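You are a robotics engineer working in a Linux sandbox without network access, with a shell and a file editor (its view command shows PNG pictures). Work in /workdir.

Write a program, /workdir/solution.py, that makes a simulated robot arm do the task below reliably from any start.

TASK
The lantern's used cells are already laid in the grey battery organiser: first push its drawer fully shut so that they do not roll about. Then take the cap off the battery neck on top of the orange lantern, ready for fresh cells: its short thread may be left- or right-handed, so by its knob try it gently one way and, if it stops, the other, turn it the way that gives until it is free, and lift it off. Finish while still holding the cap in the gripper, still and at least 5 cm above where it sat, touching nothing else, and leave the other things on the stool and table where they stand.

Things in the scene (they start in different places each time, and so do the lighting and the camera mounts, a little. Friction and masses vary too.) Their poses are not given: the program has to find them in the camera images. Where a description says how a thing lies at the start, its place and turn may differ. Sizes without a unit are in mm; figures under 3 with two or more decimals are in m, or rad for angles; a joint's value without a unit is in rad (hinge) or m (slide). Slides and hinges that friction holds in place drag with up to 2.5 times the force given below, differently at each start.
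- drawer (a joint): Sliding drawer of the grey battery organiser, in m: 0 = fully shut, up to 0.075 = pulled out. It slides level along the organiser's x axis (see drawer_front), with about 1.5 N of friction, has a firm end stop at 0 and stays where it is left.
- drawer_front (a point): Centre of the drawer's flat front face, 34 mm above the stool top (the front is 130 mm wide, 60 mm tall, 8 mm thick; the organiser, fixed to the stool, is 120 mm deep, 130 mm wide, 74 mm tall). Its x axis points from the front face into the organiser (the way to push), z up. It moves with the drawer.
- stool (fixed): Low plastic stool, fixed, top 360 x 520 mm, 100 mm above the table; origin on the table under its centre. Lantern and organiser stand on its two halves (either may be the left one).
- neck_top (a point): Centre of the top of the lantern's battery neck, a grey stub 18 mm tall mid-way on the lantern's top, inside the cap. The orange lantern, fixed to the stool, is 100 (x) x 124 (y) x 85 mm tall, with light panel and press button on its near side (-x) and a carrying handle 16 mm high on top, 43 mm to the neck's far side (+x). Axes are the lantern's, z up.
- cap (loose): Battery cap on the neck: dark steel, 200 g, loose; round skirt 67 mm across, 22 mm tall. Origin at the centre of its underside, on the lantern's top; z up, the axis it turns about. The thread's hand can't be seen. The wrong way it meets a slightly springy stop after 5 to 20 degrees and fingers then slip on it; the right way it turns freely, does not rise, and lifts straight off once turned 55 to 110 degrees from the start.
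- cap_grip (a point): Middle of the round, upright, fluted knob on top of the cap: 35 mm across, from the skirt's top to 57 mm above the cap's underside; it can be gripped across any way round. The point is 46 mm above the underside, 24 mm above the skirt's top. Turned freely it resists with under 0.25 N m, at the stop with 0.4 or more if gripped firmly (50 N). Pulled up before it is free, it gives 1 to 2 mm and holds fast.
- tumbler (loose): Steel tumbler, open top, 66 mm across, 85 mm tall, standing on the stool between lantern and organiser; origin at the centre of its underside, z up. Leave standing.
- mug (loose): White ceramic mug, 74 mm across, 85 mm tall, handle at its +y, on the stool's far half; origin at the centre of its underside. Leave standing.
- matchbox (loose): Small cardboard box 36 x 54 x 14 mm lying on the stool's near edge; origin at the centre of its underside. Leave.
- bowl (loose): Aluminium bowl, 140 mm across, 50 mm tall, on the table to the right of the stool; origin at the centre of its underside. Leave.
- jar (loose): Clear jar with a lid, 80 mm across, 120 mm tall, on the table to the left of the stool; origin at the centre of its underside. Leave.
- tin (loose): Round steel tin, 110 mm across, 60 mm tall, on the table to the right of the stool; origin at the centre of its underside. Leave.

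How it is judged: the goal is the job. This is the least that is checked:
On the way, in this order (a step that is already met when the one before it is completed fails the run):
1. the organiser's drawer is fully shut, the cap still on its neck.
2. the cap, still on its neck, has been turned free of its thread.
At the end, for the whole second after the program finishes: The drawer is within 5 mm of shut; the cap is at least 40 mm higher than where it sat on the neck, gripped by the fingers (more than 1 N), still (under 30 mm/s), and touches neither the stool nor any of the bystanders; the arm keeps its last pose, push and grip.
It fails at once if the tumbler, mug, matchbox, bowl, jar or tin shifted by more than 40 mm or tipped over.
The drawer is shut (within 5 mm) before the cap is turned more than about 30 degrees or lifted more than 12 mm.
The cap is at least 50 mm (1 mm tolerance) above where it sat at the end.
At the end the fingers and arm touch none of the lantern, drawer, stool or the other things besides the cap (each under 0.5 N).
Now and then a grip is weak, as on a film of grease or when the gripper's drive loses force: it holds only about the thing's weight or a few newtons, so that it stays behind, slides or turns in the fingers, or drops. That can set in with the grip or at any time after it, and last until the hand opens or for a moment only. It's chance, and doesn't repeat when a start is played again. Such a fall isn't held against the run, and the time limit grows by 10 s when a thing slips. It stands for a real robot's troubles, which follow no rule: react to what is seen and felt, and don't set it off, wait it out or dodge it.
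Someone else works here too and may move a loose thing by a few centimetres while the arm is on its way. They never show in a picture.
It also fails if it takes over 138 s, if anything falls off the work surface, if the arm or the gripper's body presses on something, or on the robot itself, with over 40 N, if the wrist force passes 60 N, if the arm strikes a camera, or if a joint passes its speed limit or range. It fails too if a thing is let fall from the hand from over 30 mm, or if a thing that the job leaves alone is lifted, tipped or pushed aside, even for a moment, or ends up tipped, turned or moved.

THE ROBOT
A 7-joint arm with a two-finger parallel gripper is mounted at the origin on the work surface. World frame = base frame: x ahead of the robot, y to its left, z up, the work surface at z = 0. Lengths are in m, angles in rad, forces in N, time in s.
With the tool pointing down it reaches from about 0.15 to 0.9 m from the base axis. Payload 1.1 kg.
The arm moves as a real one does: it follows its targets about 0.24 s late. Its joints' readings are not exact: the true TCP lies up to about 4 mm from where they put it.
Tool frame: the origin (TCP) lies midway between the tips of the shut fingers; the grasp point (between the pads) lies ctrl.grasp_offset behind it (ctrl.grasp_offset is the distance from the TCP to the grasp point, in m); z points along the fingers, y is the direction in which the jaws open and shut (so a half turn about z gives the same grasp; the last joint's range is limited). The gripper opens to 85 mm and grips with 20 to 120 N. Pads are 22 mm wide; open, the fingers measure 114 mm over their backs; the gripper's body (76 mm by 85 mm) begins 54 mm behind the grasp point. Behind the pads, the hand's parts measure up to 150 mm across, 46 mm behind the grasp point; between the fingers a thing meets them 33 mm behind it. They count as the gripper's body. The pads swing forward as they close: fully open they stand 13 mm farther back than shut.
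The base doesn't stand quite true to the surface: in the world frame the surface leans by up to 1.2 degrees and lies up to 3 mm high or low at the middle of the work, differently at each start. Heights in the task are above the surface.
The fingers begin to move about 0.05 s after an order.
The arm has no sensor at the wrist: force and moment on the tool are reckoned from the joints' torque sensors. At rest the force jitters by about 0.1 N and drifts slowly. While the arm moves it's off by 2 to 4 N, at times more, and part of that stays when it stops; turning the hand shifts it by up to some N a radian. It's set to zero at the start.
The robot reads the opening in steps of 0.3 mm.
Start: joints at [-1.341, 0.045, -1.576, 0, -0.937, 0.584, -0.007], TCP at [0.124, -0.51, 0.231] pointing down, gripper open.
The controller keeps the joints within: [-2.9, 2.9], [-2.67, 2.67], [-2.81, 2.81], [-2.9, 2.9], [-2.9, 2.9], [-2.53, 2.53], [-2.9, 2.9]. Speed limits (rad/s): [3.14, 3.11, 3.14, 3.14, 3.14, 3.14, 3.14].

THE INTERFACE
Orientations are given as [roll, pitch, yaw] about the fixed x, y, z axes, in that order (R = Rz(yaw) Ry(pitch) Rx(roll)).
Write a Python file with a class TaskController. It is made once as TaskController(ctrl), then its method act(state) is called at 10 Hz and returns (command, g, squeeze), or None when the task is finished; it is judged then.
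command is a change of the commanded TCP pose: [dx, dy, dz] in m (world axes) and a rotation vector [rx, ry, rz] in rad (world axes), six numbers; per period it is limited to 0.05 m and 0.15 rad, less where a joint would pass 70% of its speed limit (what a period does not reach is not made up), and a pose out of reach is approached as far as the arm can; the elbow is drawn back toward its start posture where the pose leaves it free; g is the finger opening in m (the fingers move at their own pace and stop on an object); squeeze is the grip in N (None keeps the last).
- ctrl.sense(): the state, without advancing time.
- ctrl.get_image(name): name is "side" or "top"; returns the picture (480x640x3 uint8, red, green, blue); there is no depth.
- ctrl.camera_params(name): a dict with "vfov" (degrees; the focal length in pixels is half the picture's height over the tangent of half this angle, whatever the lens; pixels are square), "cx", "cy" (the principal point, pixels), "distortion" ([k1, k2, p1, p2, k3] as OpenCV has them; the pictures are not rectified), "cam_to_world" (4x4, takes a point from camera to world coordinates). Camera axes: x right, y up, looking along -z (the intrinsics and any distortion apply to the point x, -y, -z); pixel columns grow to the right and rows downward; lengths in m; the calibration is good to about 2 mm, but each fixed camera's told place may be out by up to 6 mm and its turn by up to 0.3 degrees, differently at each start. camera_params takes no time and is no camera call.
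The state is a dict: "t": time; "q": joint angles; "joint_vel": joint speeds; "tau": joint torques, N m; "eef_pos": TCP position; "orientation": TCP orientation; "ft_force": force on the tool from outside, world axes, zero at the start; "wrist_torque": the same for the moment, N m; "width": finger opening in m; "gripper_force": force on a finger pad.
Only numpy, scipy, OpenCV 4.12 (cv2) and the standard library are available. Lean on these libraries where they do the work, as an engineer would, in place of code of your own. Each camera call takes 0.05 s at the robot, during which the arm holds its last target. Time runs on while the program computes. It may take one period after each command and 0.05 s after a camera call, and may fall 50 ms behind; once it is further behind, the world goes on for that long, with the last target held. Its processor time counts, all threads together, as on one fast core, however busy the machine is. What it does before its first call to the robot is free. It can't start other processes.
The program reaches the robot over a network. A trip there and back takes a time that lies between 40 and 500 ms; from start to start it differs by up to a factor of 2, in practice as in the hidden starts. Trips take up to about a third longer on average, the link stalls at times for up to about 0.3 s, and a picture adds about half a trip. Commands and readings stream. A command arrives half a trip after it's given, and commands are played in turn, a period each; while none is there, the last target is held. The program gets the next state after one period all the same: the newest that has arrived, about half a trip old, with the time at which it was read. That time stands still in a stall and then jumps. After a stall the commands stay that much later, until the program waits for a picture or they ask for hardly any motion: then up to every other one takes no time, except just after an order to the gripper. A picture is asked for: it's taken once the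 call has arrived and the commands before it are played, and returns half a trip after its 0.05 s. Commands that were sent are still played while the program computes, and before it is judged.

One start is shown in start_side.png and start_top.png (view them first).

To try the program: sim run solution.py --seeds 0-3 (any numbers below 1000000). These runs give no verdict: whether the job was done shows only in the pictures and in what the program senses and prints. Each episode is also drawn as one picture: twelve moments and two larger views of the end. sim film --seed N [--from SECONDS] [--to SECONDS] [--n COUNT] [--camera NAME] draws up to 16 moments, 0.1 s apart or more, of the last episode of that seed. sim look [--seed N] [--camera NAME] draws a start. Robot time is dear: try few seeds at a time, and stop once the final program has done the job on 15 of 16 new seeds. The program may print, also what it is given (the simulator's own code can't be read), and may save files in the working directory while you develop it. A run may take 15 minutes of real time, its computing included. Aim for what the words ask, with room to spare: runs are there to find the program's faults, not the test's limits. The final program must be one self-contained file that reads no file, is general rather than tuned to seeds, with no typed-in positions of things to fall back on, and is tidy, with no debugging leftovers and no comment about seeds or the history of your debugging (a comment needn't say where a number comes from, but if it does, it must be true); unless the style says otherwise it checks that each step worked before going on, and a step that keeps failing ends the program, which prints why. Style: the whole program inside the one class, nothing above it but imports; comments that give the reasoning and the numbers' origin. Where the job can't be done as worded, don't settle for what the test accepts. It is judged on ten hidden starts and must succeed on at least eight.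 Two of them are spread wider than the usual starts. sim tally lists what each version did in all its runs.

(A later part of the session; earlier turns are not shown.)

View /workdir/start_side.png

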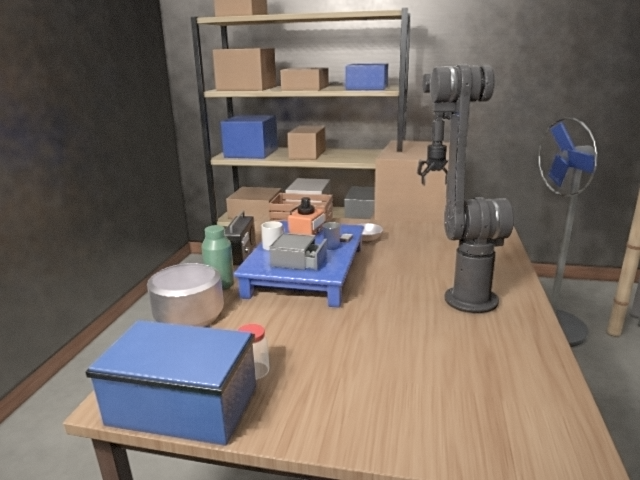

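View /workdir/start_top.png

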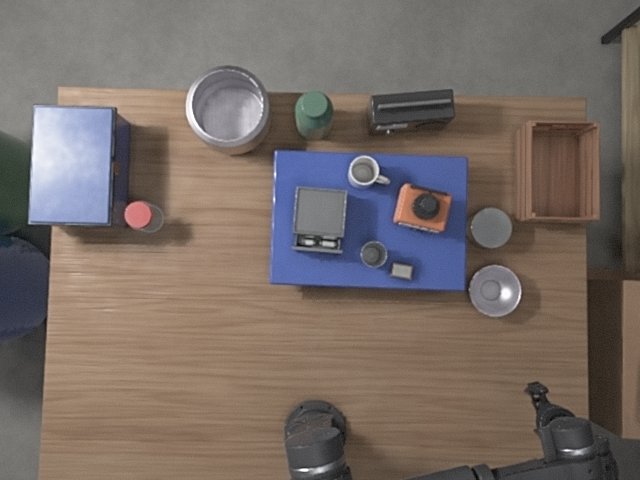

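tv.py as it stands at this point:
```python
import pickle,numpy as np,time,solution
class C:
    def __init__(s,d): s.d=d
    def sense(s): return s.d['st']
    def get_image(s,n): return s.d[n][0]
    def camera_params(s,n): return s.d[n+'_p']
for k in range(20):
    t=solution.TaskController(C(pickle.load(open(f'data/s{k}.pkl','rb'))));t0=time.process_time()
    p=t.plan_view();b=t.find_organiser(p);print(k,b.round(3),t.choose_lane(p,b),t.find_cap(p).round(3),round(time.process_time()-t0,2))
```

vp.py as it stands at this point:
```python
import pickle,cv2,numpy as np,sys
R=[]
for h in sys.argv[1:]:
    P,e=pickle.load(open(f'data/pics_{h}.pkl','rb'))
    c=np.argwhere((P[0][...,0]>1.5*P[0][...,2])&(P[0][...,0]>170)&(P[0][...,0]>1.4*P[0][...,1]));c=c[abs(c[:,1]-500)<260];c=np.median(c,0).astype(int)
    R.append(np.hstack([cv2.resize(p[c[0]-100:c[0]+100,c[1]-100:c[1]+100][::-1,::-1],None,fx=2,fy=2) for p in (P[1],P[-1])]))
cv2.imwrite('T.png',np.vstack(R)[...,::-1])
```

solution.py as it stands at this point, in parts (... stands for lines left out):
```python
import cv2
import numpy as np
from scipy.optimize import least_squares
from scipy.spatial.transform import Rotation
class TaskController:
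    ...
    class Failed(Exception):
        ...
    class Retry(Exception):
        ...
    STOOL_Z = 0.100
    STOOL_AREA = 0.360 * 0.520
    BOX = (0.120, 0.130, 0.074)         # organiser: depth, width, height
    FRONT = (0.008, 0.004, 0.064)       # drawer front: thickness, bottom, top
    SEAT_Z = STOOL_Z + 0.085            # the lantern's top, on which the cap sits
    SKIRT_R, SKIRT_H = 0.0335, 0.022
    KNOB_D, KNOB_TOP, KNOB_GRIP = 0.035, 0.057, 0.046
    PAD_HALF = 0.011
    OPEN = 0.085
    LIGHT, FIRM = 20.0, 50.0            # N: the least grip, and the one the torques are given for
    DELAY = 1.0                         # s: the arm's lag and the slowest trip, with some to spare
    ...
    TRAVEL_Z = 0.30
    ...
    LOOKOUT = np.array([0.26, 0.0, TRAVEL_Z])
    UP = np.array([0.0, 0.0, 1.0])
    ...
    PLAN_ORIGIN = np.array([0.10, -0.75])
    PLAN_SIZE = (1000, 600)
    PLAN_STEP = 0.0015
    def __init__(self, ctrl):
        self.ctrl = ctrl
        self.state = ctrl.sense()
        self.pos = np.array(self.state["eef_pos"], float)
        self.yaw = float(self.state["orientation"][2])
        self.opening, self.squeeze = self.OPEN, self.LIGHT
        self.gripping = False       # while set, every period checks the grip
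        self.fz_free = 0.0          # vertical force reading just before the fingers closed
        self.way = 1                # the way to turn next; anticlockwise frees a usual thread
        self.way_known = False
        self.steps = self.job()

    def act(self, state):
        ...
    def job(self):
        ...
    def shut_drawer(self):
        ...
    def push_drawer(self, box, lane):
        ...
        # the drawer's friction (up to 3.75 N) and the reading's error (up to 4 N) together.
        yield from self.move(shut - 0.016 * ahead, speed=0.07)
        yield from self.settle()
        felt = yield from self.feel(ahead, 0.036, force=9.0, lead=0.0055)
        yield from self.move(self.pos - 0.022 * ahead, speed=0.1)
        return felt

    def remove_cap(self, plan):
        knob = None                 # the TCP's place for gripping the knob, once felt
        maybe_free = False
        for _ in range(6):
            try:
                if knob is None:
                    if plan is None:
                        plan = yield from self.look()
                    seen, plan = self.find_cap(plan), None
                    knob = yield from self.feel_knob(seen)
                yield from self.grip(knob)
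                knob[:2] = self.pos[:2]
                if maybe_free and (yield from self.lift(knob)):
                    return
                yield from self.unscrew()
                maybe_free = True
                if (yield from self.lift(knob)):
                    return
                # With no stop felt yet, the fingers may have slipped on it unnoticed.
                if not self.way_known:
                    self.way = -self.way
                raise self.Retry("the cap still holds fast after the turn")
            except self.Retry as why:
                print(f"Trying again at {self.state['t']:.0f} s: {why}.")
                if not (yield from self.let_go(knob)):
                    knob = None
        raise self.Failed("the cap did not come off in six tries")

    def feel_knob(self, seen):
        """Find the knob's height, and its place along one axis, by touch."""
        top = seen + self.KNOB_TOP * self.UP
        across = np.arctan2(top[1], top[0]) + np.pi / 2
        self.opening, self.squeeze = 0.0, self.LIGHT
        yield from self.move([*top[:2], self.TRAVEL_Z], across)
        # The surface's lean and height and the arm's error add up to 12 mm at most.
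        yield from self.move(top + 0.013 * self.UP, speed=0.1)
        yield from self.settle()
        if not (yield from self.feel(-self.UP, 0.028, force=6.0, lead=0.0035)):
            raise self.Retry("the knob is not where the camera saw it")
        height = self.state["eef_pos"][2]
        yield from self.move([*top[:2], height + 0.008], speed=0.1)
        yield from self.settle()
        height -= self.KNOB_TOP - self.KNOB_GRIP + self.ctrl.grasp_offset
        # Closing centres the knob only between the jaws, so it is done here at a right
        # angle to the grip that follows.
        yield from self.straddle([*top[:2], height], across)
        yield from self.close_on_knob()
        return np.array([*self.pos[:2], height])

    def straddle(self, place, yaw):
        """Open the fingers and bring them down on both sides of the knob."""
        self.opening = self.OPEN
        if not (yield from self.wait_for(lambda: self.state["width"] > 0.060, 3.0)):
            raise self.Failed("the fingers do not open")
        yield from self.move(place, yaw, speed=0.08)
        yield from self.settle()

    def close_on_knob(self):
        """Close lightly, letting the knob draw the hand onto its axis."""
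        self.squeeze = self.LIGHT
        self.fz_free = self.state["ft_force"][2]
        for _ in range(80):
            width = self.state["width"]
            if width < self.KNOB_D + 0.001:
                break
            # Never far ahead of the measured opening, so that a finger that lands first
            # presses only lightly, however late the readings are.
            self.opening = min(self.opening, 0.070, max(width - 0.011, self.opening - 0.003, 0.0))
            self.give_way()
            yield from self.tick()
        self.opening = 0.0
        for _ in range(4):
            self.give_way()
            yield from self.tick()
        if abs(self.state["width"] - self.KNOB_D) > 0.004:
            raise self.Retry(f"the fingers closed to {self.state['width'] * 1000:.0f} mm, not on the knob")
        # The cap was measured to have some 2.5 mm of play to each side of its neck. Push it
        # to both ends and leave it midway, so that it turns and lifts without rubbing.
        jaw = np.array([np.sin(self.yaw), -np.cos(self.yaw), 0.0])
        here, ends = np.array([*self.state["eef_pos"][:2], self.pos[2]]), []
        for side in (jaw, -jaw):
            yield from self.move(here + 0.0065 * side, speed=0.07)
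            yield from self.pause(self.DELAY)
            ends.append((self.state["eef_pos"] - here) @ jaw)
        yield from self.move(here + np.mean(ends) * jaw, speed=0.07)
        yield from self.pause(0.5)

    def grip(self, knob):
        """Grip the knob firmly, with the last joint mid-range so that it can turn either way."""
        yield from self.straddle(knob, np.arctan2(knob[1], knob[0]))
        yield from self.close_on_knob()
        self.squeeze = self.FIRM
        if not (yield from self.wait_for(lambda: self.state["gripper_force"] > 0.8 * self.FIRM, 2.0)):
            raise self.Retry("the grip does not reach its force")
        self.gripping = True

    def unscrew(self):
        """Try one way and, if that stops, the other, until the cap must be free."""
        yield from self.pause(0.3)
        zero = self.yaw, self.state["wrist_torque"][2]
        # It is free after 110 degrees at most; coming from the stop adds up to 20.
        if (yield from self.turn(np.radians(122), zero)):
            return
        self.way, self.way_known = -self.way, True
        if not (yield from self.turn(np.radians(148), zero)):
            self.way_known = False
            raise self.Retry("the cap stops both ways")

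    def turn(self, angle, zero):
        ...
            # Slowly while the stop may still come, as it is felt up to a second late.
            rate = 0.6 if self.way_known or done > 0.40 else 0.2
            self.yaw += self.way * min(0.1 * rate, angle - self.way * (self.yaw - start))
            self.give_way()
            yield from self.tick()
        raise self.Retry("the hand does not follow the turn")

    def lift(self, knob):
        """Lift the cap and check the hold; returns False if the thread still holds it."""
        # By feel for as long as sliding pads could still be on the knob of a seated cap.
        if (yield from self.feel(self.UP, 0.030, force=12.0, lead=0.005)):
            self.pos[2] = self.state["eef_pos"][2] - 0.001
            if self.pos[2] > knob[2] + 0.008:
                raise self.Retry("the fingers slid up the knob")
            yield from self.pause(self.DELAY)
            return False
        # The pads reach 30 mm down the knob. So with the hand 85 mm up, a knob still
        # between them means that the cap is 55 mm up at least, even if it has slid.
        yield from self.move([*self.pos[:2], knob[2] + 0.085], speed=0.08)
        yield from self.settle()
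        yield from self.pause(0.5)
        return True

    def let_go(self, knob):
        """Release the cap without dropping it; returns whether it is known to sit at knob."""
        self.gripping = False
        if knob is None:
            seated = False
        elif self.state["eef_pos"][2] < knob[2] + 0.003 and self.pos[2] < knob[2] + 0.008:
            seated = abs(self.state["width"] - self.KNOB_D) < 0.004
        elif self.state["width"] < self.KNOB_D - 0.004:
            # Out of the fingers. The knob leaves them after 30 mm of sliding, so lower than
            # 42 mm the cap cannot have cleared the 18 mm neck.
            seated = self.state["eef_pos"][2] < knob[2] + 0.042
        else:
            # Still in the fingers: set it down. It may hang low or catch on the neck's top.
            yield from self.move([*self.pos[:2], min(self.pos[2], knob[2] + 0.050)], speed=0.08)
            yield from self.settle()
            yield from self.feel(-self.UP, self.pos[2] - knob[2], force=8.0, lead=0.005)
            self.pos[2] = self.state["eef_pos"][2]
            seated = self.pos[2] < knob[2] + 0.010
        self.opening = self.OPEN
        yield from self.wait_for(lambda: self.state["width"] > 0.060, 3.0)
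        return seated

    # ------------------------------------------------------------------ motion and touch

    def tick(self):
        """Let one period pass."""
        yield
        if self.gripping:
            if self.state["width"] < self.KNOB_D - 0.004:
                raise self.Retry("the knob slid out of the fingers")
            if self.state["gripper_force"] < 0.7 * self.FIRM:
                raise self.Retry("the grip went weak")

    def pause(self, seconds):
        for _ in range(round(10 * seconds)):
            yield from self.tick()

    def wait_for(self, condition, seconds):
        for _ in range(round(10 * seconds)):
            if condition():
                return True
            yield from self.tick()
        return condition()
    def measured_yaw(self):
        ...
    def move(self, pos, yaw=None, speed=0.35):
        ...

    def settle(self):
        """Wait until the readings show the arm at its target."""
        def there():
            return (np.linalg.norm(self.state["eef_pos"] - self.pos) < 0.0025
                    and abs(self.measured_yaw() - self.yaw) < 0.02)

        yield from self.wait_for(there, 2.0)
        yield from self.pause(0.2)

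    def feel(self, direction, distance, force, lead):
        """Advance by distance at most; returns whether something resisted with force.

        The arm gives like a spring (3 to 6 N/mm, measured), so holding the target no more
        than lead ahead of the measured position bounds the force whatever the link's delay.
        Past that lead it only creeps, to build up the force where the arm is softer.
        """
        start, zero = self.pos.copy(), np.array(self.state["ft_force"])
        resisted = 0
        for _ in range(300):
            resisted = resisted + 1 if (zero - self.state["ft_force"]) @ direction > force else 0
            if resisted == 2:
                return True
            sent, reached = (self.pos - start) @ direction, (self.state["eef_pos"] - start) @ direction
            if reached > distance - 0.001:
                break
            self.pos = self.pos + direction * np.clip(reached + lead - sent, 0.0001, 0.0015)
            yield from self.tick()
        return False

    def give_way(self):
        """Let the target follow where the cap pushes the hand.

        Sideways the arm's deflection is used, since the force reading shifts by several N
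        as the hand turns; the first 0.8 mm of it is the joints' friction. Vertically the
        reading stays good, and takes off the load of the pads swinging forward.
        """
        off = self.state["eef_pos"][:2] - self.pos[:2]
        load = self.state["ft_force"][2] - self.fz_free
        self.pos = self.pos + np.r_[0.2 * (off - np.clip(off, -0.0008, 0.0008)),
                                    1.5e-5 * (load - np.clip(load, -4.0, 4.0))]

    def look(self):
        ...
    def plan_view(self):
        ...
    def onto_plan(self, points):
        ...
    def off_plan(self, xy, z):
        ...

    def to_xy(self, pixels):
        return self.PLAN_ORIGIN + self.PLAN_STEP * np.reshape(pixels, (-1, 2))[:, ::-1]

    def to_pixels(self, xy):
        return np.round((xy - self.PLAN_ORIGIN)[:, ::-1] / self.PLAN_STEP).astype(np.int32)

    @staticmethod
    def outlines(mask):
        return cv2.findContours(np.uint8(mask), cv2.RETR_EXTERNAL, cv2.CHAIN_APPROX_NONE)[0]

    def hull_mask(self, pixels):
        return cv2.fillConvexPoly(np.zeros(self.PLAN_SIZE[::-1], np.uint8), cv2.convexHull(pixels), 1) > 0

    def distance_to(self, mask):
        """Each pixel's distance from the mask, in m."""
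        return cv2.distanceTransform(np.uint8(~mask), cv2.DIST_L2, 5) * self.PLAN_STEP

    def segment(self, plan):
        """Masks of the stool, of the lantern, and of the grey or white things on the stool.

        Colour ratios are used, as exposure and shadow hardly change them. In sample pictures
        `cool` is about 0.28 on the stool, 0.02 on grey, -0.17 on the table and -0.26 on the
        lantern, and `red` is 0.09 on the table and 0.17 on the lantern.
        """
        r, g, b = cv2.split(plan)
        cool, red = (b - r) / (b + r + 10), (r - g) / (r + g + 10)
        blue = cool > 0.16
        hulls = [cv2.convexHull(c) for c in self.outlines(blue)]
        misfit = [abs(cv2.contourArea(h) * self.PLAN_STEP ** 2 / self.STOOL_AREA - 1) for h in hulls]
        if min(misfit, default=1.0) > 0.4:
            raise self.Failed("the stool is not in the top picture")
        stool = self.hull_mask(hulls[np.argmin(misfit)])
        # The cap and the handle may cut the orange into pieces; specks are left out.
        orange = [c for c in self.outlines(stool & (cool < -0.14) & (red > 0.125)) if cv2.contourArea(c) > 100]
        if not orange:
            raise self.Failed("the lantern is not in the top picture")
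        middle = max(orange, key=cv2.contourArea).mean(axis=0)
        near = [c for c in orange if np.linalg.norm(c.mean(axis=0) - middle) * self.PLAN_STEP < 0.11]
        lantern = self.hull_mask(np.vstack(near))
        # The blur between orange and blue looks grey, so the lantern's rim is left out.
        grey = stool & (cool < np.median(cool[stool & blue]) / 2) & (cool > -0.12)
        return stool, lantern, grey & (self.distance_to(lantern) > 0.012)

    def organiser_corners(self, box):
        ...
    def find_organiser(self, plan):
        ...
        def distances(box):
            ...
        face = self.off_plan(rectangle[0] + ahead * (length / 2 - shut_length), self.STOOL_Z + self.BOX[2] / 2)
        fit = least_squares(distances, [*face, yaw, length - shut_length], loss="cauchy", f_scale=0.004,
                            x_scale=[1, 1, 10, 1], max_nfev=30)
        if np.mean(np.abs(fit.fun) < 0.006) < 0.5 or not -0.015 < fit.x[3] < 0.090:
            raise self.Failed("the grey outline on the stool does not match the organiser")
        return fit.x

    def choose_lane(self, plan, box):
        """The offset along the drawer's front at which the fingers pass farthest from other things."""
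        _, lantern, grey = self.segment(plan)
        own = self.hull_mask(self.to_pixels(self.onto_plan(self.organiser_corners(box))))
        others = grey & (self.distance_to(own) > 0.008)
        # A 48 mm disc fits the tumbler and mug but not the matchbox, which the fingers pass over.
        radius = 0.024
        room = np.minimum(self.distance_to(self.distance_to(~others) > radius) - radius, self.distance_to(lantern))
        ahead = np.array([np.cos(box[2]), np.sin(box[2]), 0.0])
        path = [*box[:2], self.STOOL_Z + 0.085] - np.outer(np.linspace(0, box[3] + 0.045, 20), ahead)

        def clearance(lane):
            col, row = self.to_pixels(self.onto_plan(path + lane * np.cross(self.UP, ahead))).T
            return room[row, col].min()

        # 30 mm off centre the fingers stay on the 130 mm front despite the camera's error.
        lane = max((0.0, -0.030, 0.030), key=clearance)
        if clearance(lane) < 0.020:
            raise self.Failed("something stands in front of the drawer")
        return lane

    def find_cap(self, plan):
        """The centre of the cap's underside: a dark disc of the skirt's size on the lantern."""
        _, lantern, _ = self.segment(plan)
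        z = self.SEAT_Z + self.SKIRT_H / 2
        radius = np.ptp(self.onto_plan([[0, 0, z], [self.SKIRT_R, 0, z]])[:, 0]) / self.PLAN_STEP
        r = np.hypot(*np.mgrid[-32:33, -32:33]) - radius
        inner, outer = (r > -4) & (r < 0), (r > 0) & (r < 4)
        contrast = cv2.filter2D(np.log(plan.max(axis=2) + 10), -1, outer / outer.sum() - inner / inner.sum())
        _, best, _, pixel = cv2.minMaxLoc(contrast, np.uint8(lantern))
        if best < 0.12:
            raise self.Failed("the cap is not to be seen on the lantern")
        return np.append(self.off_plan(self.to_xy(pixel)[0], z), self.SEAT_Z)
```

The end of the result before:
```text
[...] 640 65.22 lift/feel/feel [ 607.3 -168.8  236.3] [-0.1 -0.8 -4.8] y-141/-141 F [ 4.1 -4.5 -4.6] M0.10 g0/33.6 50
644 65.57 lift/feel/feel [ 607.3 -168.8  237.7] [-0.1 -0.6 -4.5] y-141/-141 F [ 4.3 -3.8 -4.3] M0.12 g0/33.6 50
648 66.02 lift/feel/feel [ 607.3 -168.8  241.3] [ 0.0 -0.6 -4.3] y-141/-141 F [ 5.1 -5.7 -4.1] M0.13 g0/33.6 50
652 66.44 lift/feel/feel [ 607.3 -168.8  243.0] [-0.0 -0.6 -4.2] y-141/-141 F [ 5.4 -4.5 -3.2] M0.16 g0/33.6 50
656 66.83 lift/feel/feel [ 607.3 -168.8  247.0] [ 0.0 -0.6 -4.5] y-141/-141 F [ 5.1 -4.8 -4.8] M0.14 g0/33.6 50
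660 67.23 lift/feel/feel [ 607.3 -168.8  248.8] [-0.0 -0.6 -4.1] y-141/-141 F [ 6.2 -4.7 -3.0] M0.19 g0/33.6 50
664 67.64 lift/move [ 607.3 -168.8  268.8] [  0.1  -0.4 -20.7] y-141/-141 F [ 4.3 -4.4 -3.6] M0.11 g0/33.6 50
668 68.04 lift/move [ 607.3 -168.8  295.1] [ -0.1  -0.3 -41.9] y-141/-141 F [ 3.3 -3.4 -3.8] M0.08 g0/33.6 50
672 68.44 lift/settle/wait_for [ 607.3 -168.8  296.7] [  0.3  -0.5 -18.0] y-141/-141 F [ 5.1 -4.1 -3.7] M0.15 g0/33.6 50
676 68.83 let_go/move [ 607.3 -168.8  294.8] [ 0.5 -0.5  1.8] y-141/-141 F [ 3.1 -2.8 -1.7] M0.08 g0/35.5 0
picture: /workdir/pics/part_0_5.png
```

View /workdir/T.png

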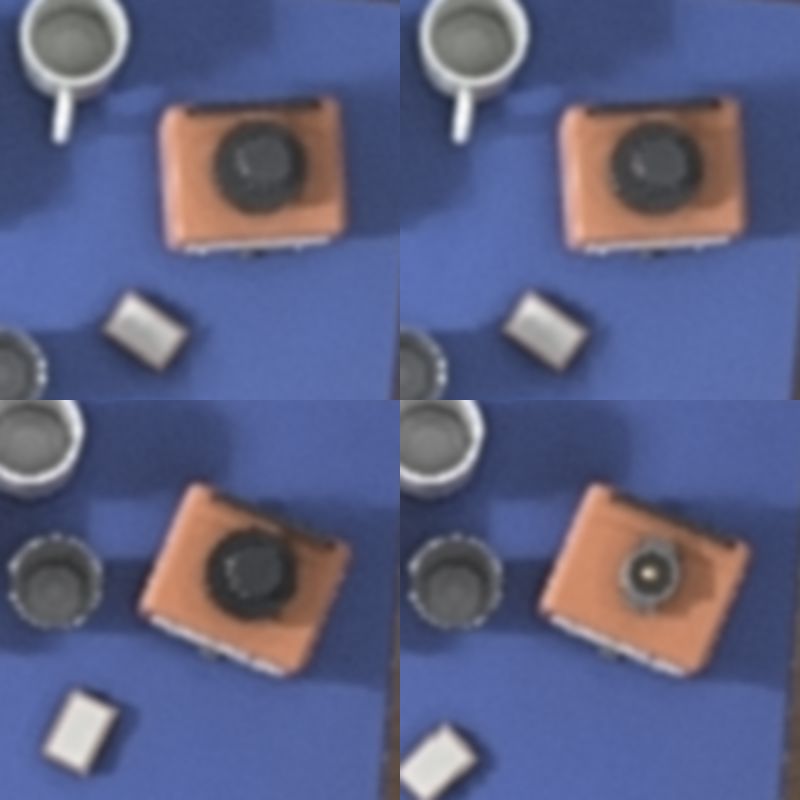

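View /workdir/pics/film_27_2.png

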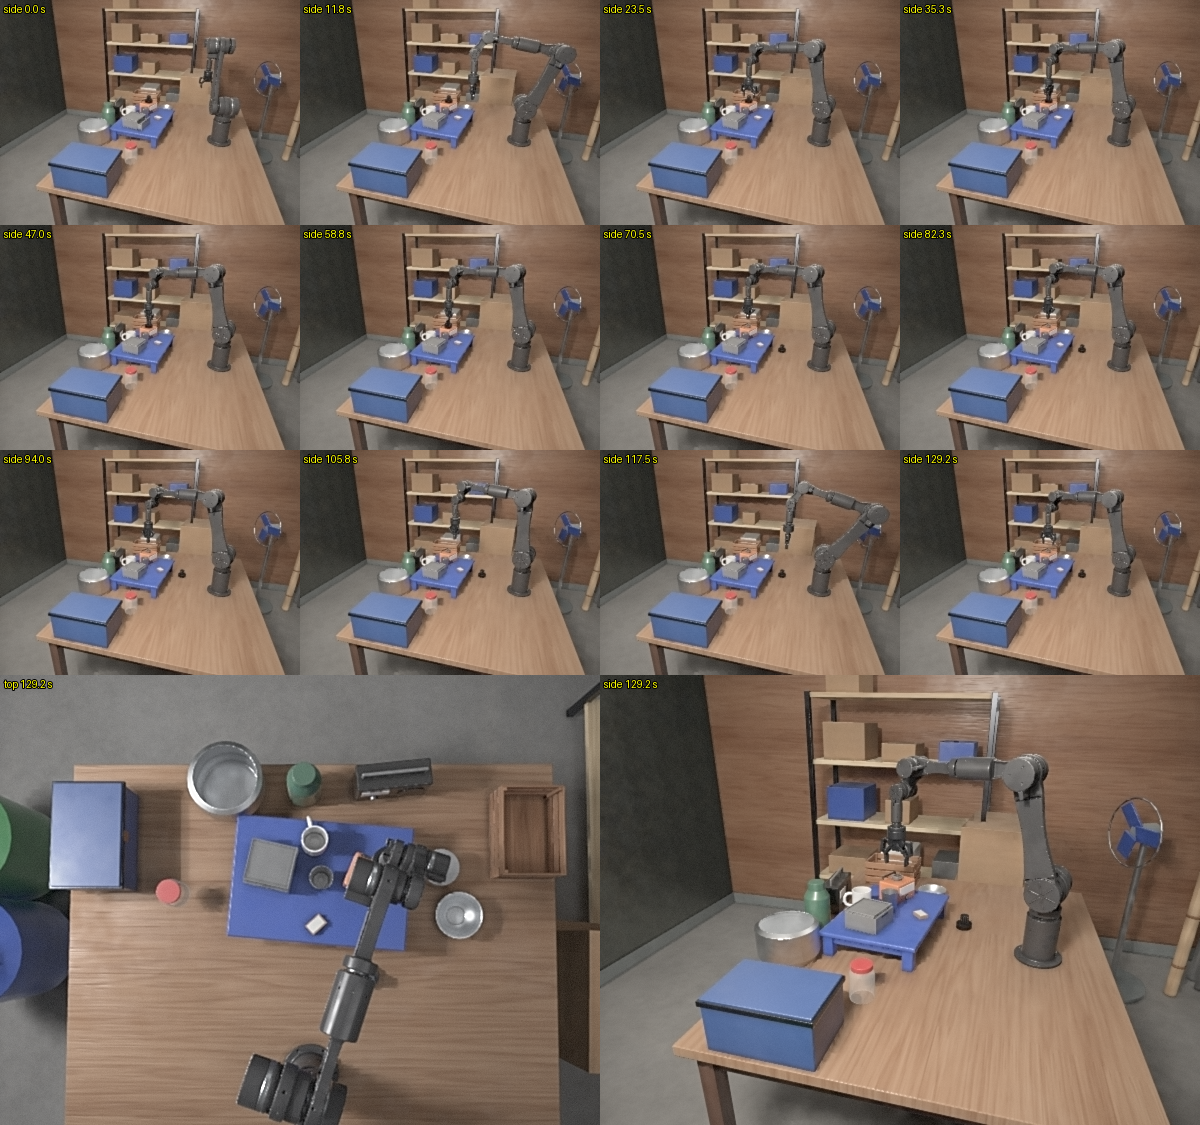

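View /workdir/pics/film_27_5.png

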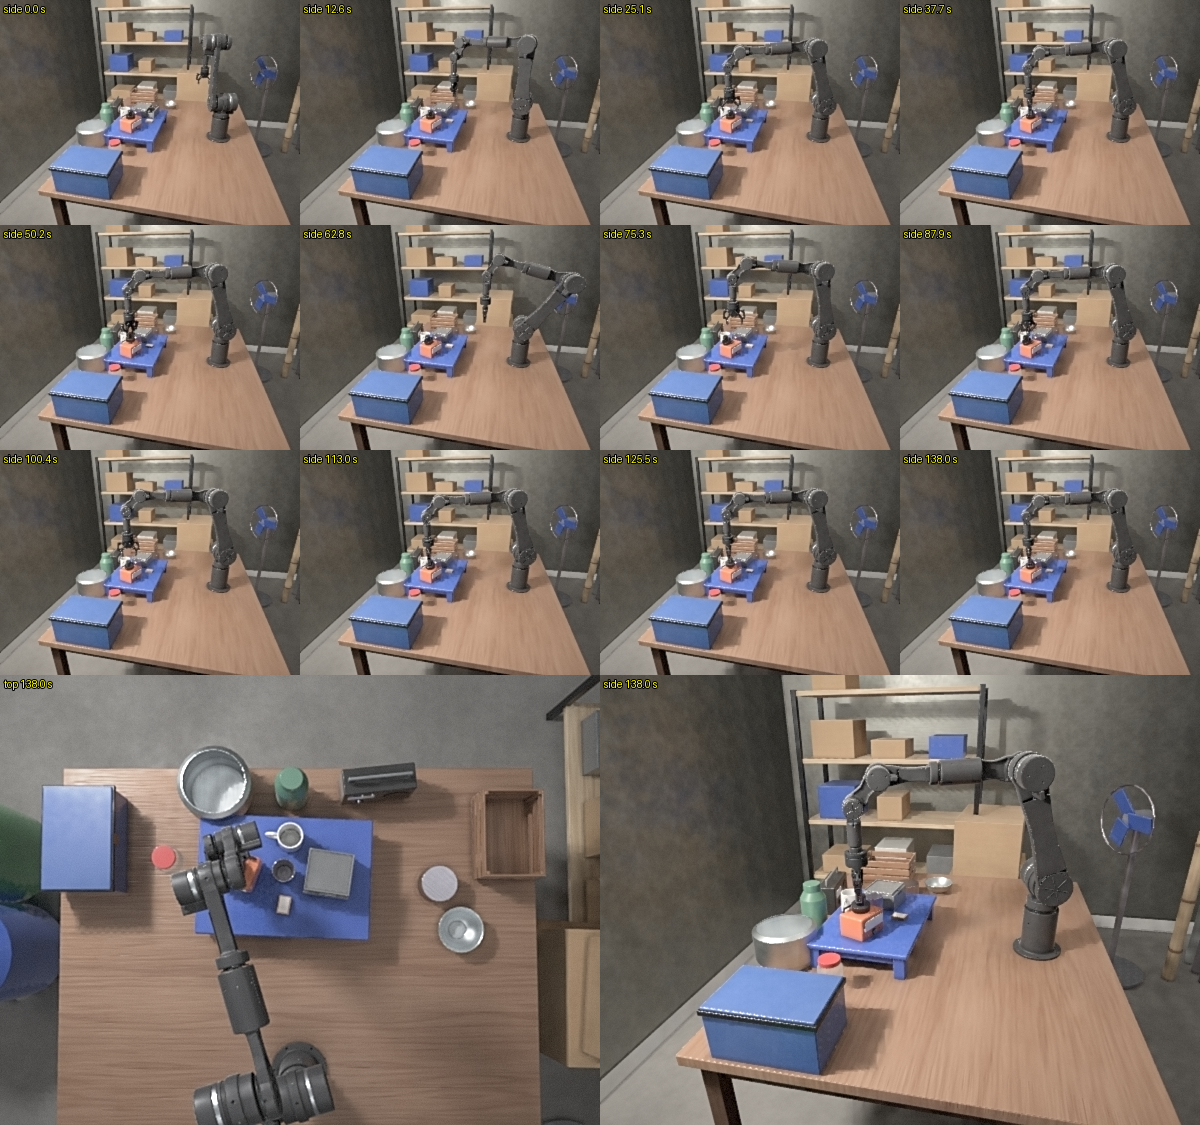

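```bash
cd /workdir; python3 - <<'E'
s=open('solution.py').read()
def sub(a,b,new):
    global s
    i=s.index(a);j=s.index(b,i);s=s[:i]+new+s[j:]
def rep(a,b):
    global s
    assert s.count(a)==1,a
    s=s.replace(a,b)
rep("""        self.gripping = False       # while set, every period checks the grip
""","""        self.held = None            # width of the grip; while set, every period checks it
        self.least_force = 0.0      # the pad force below which that grip counts as weak
        self.grip_z = 0.0           # height at which the fingers last came down on the cap
""")
sub("    def remove_cap","    def feel_knob",'''    def remove_cap(self, plan):
        seen = self.find_cap(plan)
        if seen is None:
            raise self.Failed("the cap is not to be seen on the lantern")
        knob = None                 # the TCP's place for gripping the knob, once felt
        turned = fallen = False
        for _ in range(5):
            try:
                if knob is None:
                    knob = yield from self.feel_knob(seen)
                if fallen:
                    yield from self.grip_fallen(plan, seen, knob)
                else:
                    yield from self.grip(knob)
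                    knob[:2] = self.pos[:2]
                # After a slip it may be free already, and turning on could lock it again.
                if turned and (yield from self.lift(knob)):
                    return
                if fallen:
                    fallen = False
                    raise self.Retry("the cap has fallen back onto its thread")
                turned = True
                yield from self.unscrew()
                if (yield from self.lift(knob)):
                    return
                # With no stop felt yet, the fingers may have slipped on it unnoticed.
                if not self.way_known:
                    self.way = -self.way
                raise self.Retry("the cap still holds fast after the turn")
            except self.Retry as why:
                print(f"Trying again at {self.state['t']:.0f} s: {why}.")
                if not (yield from self.let_go()):
                    fallen = True
        raise self.Failed("the cap did not come off in five tries")

''')
rep("""        yield from self.close_on_knob()
        return np""","""        yield from self.close()
        yield from self.centre_cap()
        return np""")
rep("""        self.opening, self.squeeze = 0.0, self.LIGHT
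        yield from self.move([*top[:2], self.TRAVEL_Z], across)
""","""        yield from self.move([*top[:2], self.TRAVEL_Z], across)
        self.opening = 0.0
        if not (yield from self.wait_for(lambda: self.state["width"] < 0.003, 3.0)):
            raise self.Failed("the fingers do not shut")
""")
rep("""        yield from self.move(place, yaw, speed=0.08)
        yield from self.settle()
""","""        yield from self.move(place, yaw, speed=0.08)
        yield from self.settle()
        self.grip_z = place[2]
""")
sub("    def close_on_knob","        # The cap was measured to have",'''    def close(self):
        """Close lightly, letting the cap draw the hand onto its middle."""
        self.squeeze = self.LIGHT
        self.fz_free = self.state["ft_force"][2]
        for _ in range(60):
            width = self.state["width"]
            if width < self.KNOB_D + 0.001 or self.state["gripper_force"] > 0.85 * self.LIGHT:
                break
            # Never far ahead of the measured opening, so that a finger that lands first
            # presses only lightly, however late the readings are.
            self.opening = min(self.opening, 0.070, max(width - 0.011, self.opening - 0.003))
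            self.give_way()
            yield from self.tick()
        self.opening = 0.0
        for _ in range(4):
            self.give_way()
            yield from self.tick()

    def centre_cap(self):
        """With the knob in the fingers, centre the cap on its neck along the jaws' direction."""
        if abs(self.state["width"] - self.KNOB_D) > 0.004:
            raise self.Retry(f"the fingers closed to {self.state['width'] * 1000:.0f} mm, not on the knob")
''')
sub("        yield from self.close_on_knob()\n        self.squeeze = self.FIRM","    def unscrew",'''        yield from self.close()
        yield from self.centre_cap()
        yield from self.tighten()

    def grip_fallen(self, before, seen, knob):
        """Find the fallen cap and grip it; before is the plan view with the cap still seated."""
        plan = yield from self.look()
        cap, yaw = self.find_fallen_cap(plan, before, seen)
        # Touch has shown how the camera's place for the cap maps to the hand's.
        place = cap + (knob - seen)
        # Of the two half turns that give this grasp, the one nearer the last joint's middle.
        middle = np.arctan2(place[1], place[0])
        yaw = middle + (yaw - middle + np.pi / 2) % np.pi - np.pi / 2
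        yield from self.move([*place[:2], self.TRAVEL_Z], yaw)
        yield from self.move(place + 0.050 * self.UP, speed=0.15)
        yield from self.settle()
        if (yield from self.feel(-self.UP, 0.050, force=8.0, lead=0.007)):
            # Open fingers that land on something rise off it a little and grip from there.
            self.pos[2] = self.state["eef_pos"][2] + 0.003
        yield from self.straddle([*place[:2], max(place[2], self.pos[2])], yaw)
        yield from self.close()
        yield from self.tighten()

    def tighten(self):
        self.squeeze = self.FIRM
        firm = yield from self.wait_for(lambda: self.state["gripper_force"] > 0.8 * self.FIRM, 2.0)
        if self.state["width"] < self.KNOB_D / 2:
            raise self.Retry("the fingers closed on nothing")
        if not firm:
            raise self.Retry("the grip does not reach its force")
        self.held, self.least_force = self.state["width"], 0.7 * self.FIRM

''')
sub("    def lift(","    # ------------------------------------------------------------------ motion",'''    def lift(self, knob):
        """Lift the cap and check the hold; returns False if the thread still holds it."""
        # By feel for as long as sliding pads could still be on the knob of a seated cap.
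        if (yield from self.feel(self.UP, 0.030, force=13.0, lead=0.007)):
            self.pos[2] = self.state["eef_pos"][2] - 0.001
            if self.pos[2] > self.grip_z + 0.008:
                raise self.Retry("the fingers slid up the knob")
            yield from self.pause(self.DELAY)
            return False
        # The pads reach 30 mm down the knob. So with the hand 85 mm up, a knob still
        # between them means that the cap is 55 mm up at least, even if it has slid.
        yield from self.move([*self.pos[:2], max(knob[2], self.grip_z) + 0.085], speed=0.1)
        if not (yield from self.settle()):
            raise self.Failed("the arm does not reach the final height")
        yield from self.pause(0.3)
        return True

    def let_go(self):
        """Release the cap without dropping it; returns whether it is where it was gripped."""
        self.least_force = 0.0
        in_place = True
        try:
            self.check_grip()
            if self.held is not None and self.pos[2] > self.grip_z + 0.008:
                # Set it down, by feel from where it may hang low or catch on the neck's top.
                yield from self.move([*self.pos[:2], min(self.pos[2], self.grip_z + 0.045)], speed=0.1)
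                yield from self.settle()
                yield from self.feel(-self.UP, self.pos[2] - self.grip_z, force=9.0, lead=0.005)
                self.pos[2] = self.state["eef_pos"][2]
                in_place = self.pos[2] < self.grip_z + 0.010
        except self.Retry:
            # It is out of the fingers. That takes 30 mm of sliding, so with the hand less
            # than 42 mm up the cap cannot have cleared the 18 mm neck.
            in_place = self.state["eef_pos"][2] < self.grip_z + 0.042
        self.held, self.opening = None, self.OPEN
        yield from self.wait_for(lambda: self.state["width"] > 0.060, 3.0)
        return in_place

''')
sub("    def tick(","    def pause",'''    def tick(self):
        """Let one period pass."""
        yield
        self.check_grip()

    def check_grip(self):
        if self.held is None:
            return
        if self.state["width"] < min(self.held, self.KNOB_D) - 0.004:
            raise self.Retry("the cap slid out of the fingers")
        if self.state["gripper_force"] < self.least_force:
            raise self.Retry("the grip went weak")

''')
rep('''"""Wait until the readings show the arm at its target."""''','''"""Wait for the readings to show the arm at its target; returns whether they do."""''')
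rep("""< 0.0025
                    and""","""< 0.003
                    and""")
rep("""        yield from self.wait_for(there, 2.0)
        yield from self.pause(0.2)
""","""        arrived = yield from self.wait_for(there, 2.5)
        yield from self.pause(0.2)
        return arrived
""")
rep("""0.0001, 0.0015)
""","""0.0002, 0.0015)
            if self.held is not None:
                self.give_way(vertically=False)
""")
sub("    def give_way","    def look",'''    def give_way(self, vertically=True):
        """Let the target follow where the cap pushes the hand.

        Sideways the arm's deflection is used, since the force reading shifts by several N
        as the hand turns; the first 0.8 mm of it is the joints' friction. Vertically the
        reading stays good, and takes off the load of the pads swinging forward.
        """
        off = self.state["eef_pos"][:2] - self.pos[:2]
        load = self.state["ft_force"][2] - self.fz_free if vertically else 0.0
        self.pos = self.pos + np.r_[0.2 * (off - np.clip(off, -0.0008, 0.0008)),
                                    1.5e-5 * (load - np.clip(load, -4.0, 4.0))]

''')
rep("""        cool, red = (b - r) / (b + r + 10), (r - g) / (r + g + 10)
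""","""        cool, red = self.coolness(plan), (r - g) / (r + g + 10)
""")
rep("r, g, b = cv2.split(plan)","r, g, _ = cv2.split(plan)")
rep("    def segment(self","""    @staticmethod
    def coolness(plan):
        return (plan[..., 2] - plan[..., 0]) / (plan[..., 2] + plan[..., 0] + 10)

    def segment(self""")
i=s.index("    def find_cap")
s=s[:i]+'''    def disc_means(self, picture, *rings):
        """Means of the picture over rings about each pixel, given as radii in skirt radii."""
        # The skirt's radius in the plan view, for a cap on the lantern.
        radius = self.SKIRT_R / self.PLAN_STEP * (self.eye[2] - self.STOOL_Z) / (self.eye[2] - self.SEAT_Z)
        r = np.hypot(*np.mgrid[-32:33, -32:33]) / radius
        kernels = [(r >= inner) & (r < outer) for inner, outer in rings]
        return [cv2.filter2D(picture, -1, k / k.sum()) for k in kernels]

    def find_cap(self, plan):
        """The centre of the cap's underside if it is on the lantern, else None.

        It is a dark disc of the skirt's size; the bare neck is smaller and leaves orange in it.
        """
        lantern = self.segment(plan)[1]
        bright = np.log(plan.max(axis=2) + 10)
        body, inner, outer = self.disc_means(bright, (0.0, 0.85), (0.83, 1.0), (1.0, 1.17))
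        _, _, _, (col, row) = cv2.minMaxLoc(outer - inner - body / 2, np.uint8(lantern))
        if np.percentile(bright[lantern], 75) - body[row, col] < 0.55:
            return None
        return np.append(self.off_plan(self.to_xy([col, row])[0], self.SEAT_Z + self.SKIRT_H / 2), self.SEAT_Z)

    def find_fallen_cap(self, plan, before, seat):
        """The centre of the underside of a cap that has fallen, and the yaw to grip it with."""
        cap = self.find_cap(plan)
        if cap is not None:
            # It may lean on the neck: grip across the lean, and higher to clear the skirt.
            lean = cap - seat
            return cap + 0.3 * lean + 0.008 * self.UP, np.arctan2(lean[1], lean[0])
        # Elsewhere it is the disc that has darkened most, the exposure's change apart.
        change = np.log((plan.max(axis=2) + 10) / (before.max(axis=2) + 10))
        stool, _, _ = self.segment(plan)
        darker, _, (col, row), _ = cv2.minMaxLoc(self.disc_means(change - np.median(change[stool]), (0.0, 0.9))[0])
        if darker > -0.3:
            raise self.Failed("the cap fell and is nowhere to be seen")
        # What it stands on gives its height, and the colour of free ground around it.
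        cool = self.coolness(before)
        if not stool[row, col]:
            z, ground = 0.0, ~stool & (cool < -0.08)
        elif cool[row, col] > 0.16:
            z, ground = self.STOOL_Z, stool & (cool > 0.1)
        else:
            raise self.Failed("the cap fell onto one of the other things")
        cap = np.append(self.off_plan(self.to_xy([col, row])[0], z + self.SKIRT_H), z)
        room = self.distance_to(~ground)

        def clearance(yaw):
            # The open hand is 150 mm across the jaws.
            span = cap + np.outer(np.linspace(-0.075, 0.075, 15), [np.sin(yaw), -np.cos(yaw), 0.0])
            cols, rows = np.clip(self.to_pixels(self.onto_plan(span)), 0, np.subtract(self.PLAN_SIZE, 1)).T
            return room[rows, cols].min() if z == 0.0 else np.where(stool, room, 1.0)[rows, cols].min()

        if z > 0.0:
            room = self.distance_to(stool & ~ground & (self.distance_to(~stool) > 0.01))
        yaw = max(np.linspace(0, np.pi, 18, endpoint=False), key=clearance)
        if clearance(yaw) < 0.025 or not 0.2 < np.hypot(*cap[:2]) < 0.85:
            raise self.Failed("the cap fell where the hand cannot safely reach it")
        return cap, yaw
'''
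rep("""        if not stool[row, col]:
            z, ground = 0.0, ~stool & (cool < -0.08)
        elif cool[row, col] > 0.16:
            z, ground = self.STOOL_Z, stool & (cool > 0.1)
""","""        if not stool[row, col] and cool[row, col] < -0.08:
            z, things = 0.0, stool | (cool > -0.08)
        elif stool[row, col] and cool[row, col] > 0.16:
            z, things = self.STOOL_Z, (cool < 0.1) & (self.distance_to(~stool) > 0.01)
""")
rep("room = self.distance_to(~ground)","room = self.distance_to(things)")
rep(""" if z == 0.0 else np.where(stool, room, 1.0)[rows, cols].min()

        if z > 0.0:
            room = self.distance_to(stool & ~ground & (self.distance_to(~stool) > 0.01))
""","""

""")
rep("""        # What it stands on gives its height, and the colour of free ground around it.
""","""        # The colour that was there before tells what it stands on, and what counts as in the way.
""")
open('solution.py','w').write(s)
w=open('wrap.txt').read()
w=w.replace("def close_on_knob(s)","def centre_cap(s)").replace("super().close_on_knob()","super().centre_cap()").replace("print('cap',b.round(4))","print('cap',b if b is None else b.round(4))")
w=w.replace("    def choose_lane","    def find_fallen_cap(s,*a):\n        b=super().find_fallen_cap(*a); print('fallen',b); return b\n    def choose_lane")
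open('wrap.txt','w').write(w)
E
cat > drop.txt <<'E'

_C=TaskController
class TaskController(_C):
    n=0
    def act(s,st):
        r=super().act(st)
        if r is not None and (s.n or (s.held and s.pos[2]>0.275)) and s.n<3:
            s.n+=1
            return r[0],0.036,r[2]
        return r
    def check_grip(s):
        if s.n and s.state['width']>0.0345 and s.state['gripper_force']<35: return
        super().check_grip()
E
python3 tv.py | cut -c1-90; python3 - <<'E'
import pickle,numpy as np,solution,cv2
class C:
    def __init__(s,d): s.d=d
    def sense(s): return s.d['st']
    def get_image(s,n): return s.d[n][0]
    def camera_params(s,n): return s.d[n+'_p']
def m(t,plan):
    lantern = t.segment(plan)[1];bright = np.log(plan.max(axis=2) + 10)
    body, inner, outer = t.disc_means(bright, (0.0, 0.85), (0.83, 1.0), (1.0, 1.17))
    _, _, _, (col, row) = cv2.minMaxLoc(outer - inner - body / 2, np.uint8(lantern))
    return round(float(np.percentile(bright[lantern], 75) - body[row, col]),2),round(float(np.percentile(bright[lantern], 75) - inner[row, col]),2)
for k in range(20):
    t=solution.TaskController(C(pickle.load(open(f'data/s{k}.pkl','rb'))));print(m(t,t.plan_view()),end=' ')
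P,t.eye=pickle.load(open('data/pics_f6367a.pkl','rb'));P=[p.astype(np.float32) for p in P]
print('bare',m(t,P[-1]));seen=t.find_cap(P[1]);print(seen,t.find_cap(P[-1]),t.find_fallen_cap(P[-1],P[1],seen))
E
```

```text
0 [ 0.579  0.131 -0.306  0.054] 0.03 [ 0.604 -0.17   0.185] 0.29
1 [0.501 0.249 0.09  0.054] 0.03 [ 0.606 -0.035  0.185] 0.27
2 [ 0.553  0.127 -0.221  0.029] 0.03 [ 0.582 -0.168  0.185] 0.24
3 [0.505 0.054 0.017 0.04 ] 0.03 [ 0.602 -0.231  0.185] 0.24
4 [ 0.573  0.145 -0.1    0.036] 0.03 [ 0.629 -0.14   0.185] 0.27
5 [ 0.53  -0.079 -0.159  0.057] -0.03 [0.61  0.177 0.185] 0.26
6 [ 0.552 -0.182  0.121  0.043] -0.03 [0.639 0.116 0.185] 0.25
7 [ 0.547  0.211 -0.148  0.054] 0.03 [ 0.619 -0.093  0.185] 0.28
8 [ 0.513  0.022 -0.048  0.039] -0.03 [0.595 0.298 0.185] 0.29
9 [ 0.515 -0.118 -0.122  0.049] -0.03 [0.595 0.165 0.185] 0.28
10 [ 0.568  0.1   -0.126  0.031] 0.03 [ 0.614 -0.172  0.185] 0.27
11 [ 0.522 -0.132 -0.101  0.058] -0.03 [0.584 0.148 0.185] 0.24
12 [ 0.531  0.205 -0.057  0.043] 0.03 [ 0.603 -0.069  0.185] 0.27
13 [0.555 0.2   0.068 0.057] 0.03 [ 0.643 -0.079  0.185] 0.29
14 [ 0.554 -0.249 -0.099  0.058] -0.03 [0.606 0.025 0.185] 0.28
15 [ 0.533 -0.093  0.044  0.057] -0.03 [0.628 0.172 0.185] 0.25
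16 [ 0.531 -0.103 -0.022  0.039] -0.03 [0.612 0.182 0.185] 0.26
17 [ 0.552 -0.198  0.025  0.044] -0.03 [0.608 0.091 0.185] 0.24
18 [ 0.523 -0.118  0.01   0.03 ] -0.03 [0.632 0.168 0.185] 0.25
19 [ 0.515 -0.129 -0.057  0.044] -0.03 [0.601 0.146 0.185] 0.23
(0.83, 0.75) (0.79, 0.68) (0.98, 0.84) (0.88, 0.78) (0.85, 0.74) (0.94, 0.77) (0.91, 0.82) (0.95, 0.82) (1.12, 0.91) (0.97, 0.78) (0.8, 0.69) (0.89, 0.73) (0.86, 0.73) (0.77, 0.7) (0.92, 0.75) (0.65, 0.57) (0.89, 0.7) (0.85, 0.76) (0.8, 0.65) (0.78, 0.68) bare (0.55, 0.53)
[ 0.58217095 -0.16820726  0.185     ] [ 0.59911241 -0.18232515  0.185     ] (array([ 0.60419485, -0.18656051,  0.193     ]), np.float64(-0.6947382761967023))
```

```bash
cd /workdir; python3 - <<'E'
s=open('solution.py').read()
def sub(a,b,new):
    global s
    i=s.index(a);j=s.index(b,i);s=s[:i]+new+s[j:]
def rep(a,b):
    global s
    assert s.count(a)==1,a
    s=s.replace(a,b)
rep("""        seen = self.find_cap(plan)
        if seen is None:
""","""        seen, darkness = self.find_cap(plan)
        if darkness < 0.3:
""")
sub("    def find_cap","        # The colour that was there",'''    def find_cap(self, plan):
        """Find the dark disc of the skirt's size on the lantern.

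        Returns the centre of the cap's underside, and the log of how much darker than the
        orange the disc is (0.65 or more in sample pictures).
        """
        lantern = self.segment(plan)[1]
        bright = np.log(plan.max(axis=2) + 10)
        body, inner, outer = self.disc_means(bright, (0.0, 0.85), (0.83, 1.0), (1.0, 1.17))
        _, _, _, (col, row) = cv2.minMaxLoc(outer - inner - body / 2, np.uint8(lantern))
        xy = self.off_plan(self.to_xy([col, row])[0], self.SEAT_Z + self.SKIRT_H / 2)
        return np.append(xy, self.SEAT_Z), np.percentile(bright[lantern], 75) - body[row, col]

    def find_fallen_cap(self, plan, before):
        """The centre of the underside of a cap that has fallen, and the yaw to grip it with."""
        # Off the lantern, it is a disc that has become about half as bright as it was.
        stool, lantern, _ = self.segment(before)
        change = np.log((plan.max(axis=2) + 10) / (before.max(axis=2) + 10))
        change, = self.disc_means(change - np.median(change[stool]), (0.0, 0.85))
        darker, _, (col, row), _ = cv2.minMaxLoc(change, np.uint8(self.distance_to(lantern) > 0.01))
        if darker > -0.42:
            (cap, darkness), (seat, seated_darkness) = self.find_cap(plan), self.find_cap(before)
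            # The bare neck is smaller than the skirt and leaves orange in the disc.
            if darkness < 0.7 * seated_darkness:
                raise self.Failed("the cap fell and is nowhere to be seen")
            # It may lean on the neck: grip across the lean, and higher to clear the skirt.
            lean = cap - seat
            return cap + 0.3 * lean + 0.008 * self.UP, np.arctan2(lean[1], lean[0])
''')
rep("self.find_fallen_cap(plan, before, seen)","self.find_fallen_cap(plan, before)")
open('solution.py','w').write(s)
E
sed -i "s/print('cap',b if b is None else b.round(4))/print('cap',b[0].round(4),round(float(b[1]),2))/" wrap.txt; sed -i 's/t.find_cap(p).round/t.find_cap(p)[0].round/' tv.py
python3 - <<'E'
import pickle,numpy as np,solution
t=object.__new__(solution.TaskController)
for h in('f6367a','86cd5d'):
    P,t.eye=pickle.load(open(f'data/pics_{h}.pkl','rb'));P=[p.astype(np.float32) for p in P]
    print(t.find_fallen_cap(P[-1],P[1]))
E
cat solution.py wrap.txt drop.txt > dbg_drop.py; sim run dbg_drop.py --seeds 2,5,6,7 | grep -v -e box -e lane
```

```text
(array([ 0.2950818 , -0.17471407,  0.        ]), np.float64(2.96705972839036))
(array([ 0.6022051 , -0.16674266,  0.193     ]), np.float64(2.0344439357957143))
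seed 2: ran (73.0 s, 0.33 s of it while the program computed)
  peaks (forces smoothed over 0.04 s; joint_speed as a share of its limit): {'wrist_N': 25.12, 'joint_speed': 0.42}
  printed:
    feel [ 1.  -0.2  0. ] True t 7.0-9.3 [0.5464 0.1596 0.1437]
    cap [ 0.5822 -0.1682  0.185 ] 0.99
    feel [-0. -0. -1.] True t 15.7-20.4 [ 0.5822 -0.1688  0.2379]
    close t 27.0-30.2 [ 0.  -0.3  0. ]
    close t 36.2-39.4 [0.4 0.2 0. ]
    turn 1 False 20 deg torque max 0.68, first30 0.68 t 42.3 [ 0.  -0.9  0. ]
    turn -1 True -147 deg torque max 0.48, first30 0.27 t 47.2 [ 0.  -1.3 -0. ]
    feel [0. 0. 1.] False t 47.2-50.1 [ 0.5827 -0.1707  0.2375]
    Trying again at 51 s: the cap slid out of the fingers.
    cap [ 0.5808 -0.1668  0.185 ] 0.97
    cap [ 0.5822 -0.1682  0.185 ] 0.99
    fallen (array([ 0.58033562, -0.16637193,  0.193     ]), np.float64(2.356194490192335))
    feel [-0. -0. -1.] False t 58.4-63.7 [ 0.5808 -0.1669  0.2165]
    feel [0. 0. 1.] False t 66.8-69.6 [ 0.5808 -0.1669  0.246 ]
    Done: the drawer is shut and the cap is held above the lantern.
    f6367a w 33.2 f 49.9
seed 5: ran (76.42 s, 0.29 s of it while the program computed)
  peaks (forces smoothed over 0.04 s; joint_speed as a share of its limit): {'wrist_N': 22.63, 'joint_speed': 0.41}
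  printed:
    feel [ 1.  -0.2  0. ] True t 7.4-11.1 [ 0.518  -0.108   0.1437]
    cap [0.6114 0.1766 0.185 ] 0.94
    feel [-0. -0. -1.] True t 18.0-21.8 [0.6114 0.1764 0.2427]
    close t 28.4-31.6 [ 1.1 -0.2  0. ]
    close t 37.8-40.9 [-0.5  1.8  0. ]
    turn 1 True 121 deg torque max 0.05, first30 0.05 t 47.6 [0.  0.  0.4]
    feel [0. 0. 1.] False t 47.6-51.0 [0.6121 0.1776 0.2437]
    Trying again at 52 s: the cap slid out of the fingers.
    cap [0.6085 0.1752 0.185 ] 0.95
    cap [0.6114 0.1766 0.185 ] 0.94
    fallen (array([0.6076818 , 0.17474802, 0.193     ]), np.float64(-2.6779450445889794))
    feel [-0. -0. -1.] False t 59.8-65.9 [0.6084 0.176  0.2217]
    feel [0. 0. 1.] False t 69.6-72.8 [0.6084 0.1758 0.2509]
    Done: the drawer is shut and the cap is held above the lantern.
    946424 w 33.2 f 49.7
seed 6: ran (74.94 s, 0.25 s of it while the program computed)
  peaks (forces smoothed over 0.04 s; joint_speed as a share of its limit): {'wrist_N': 21.06, 'joint_speed': 0.41}
  printed:
    feel [1.  0.1 0. ] True t 7.3-9.9 [ 0.5453 -0.2139  0.1436]
    cap [0.6389 0.116  0.185 ] 0.91
    feel [-0. -0. -1.] True t 16.5-19.9 [0.639  0.1156 0.242 ]
    close t 25.6-28.8 [ 1.5 -0.2  0. ]
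    close t 34.1-37.2 [-0.4  3.8  0. ]
    turn 1 False 9 deg torque max 0.48, first30 0.48 t 39.1 [0.  0.  0.2]
    turn -1 False -59 deg torque max 0.77, first30 0.77 t 41.3 [0.  0.  0.9]
    Trying again at 41 s: the cap stops both ways.
    close t 46.2-49.4 [-0.2  1.   0. ]
    feel [0. 0. 1.] False t 49.8-52.8 [0.6399 0.1207 0.242 ]
    Trying again at 54 s: the grip went weak.
    cap [0.6375 0.1174 0.185 ] 0.91
    cap [0.6389 0.116  0.185 ] 0.91
    fallen (array([0.63709195, 0.11779561, 0.193     ]), np.float64(2.356194490192281))
    feel [-0. -0. -1.] False t 60.4-65.4 [0.6381 0.1224 0.2207]
    feel [0. 0. 1.] False t 68.5-71.5 [0.6381 0.1226 0.2501]
    Done: the drawer is shut and the cap is held above the lantern.
    4c9671 w 33.2 f 50.3
seed 7: ran (15.56 s)
  peaks (forces smoothed over 0.04 s; joint_speed as a share of its limit): {'wrist_N': 21.78, 'joint_speed': 0.34}
  printed:
    feel [ 1.  -0.1  0. ] True t 7.9-10.6 [0.5405 0.2416 0.1437]
    Stopped: the grey outline on the stool does not match the organiser.
    c0887b w 0.0 f 0.0
seed 2 drawn, picture: /workdir/pics/film_31_2.png
seed 5 drawn, picture: /workdir/pics/film_31_5.png
seed 6 drawn, picture: /workdir/pics/film_31_6.png
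seed 7 drawn, picture: /workdir/pics/film_31_7.png
4 run
```

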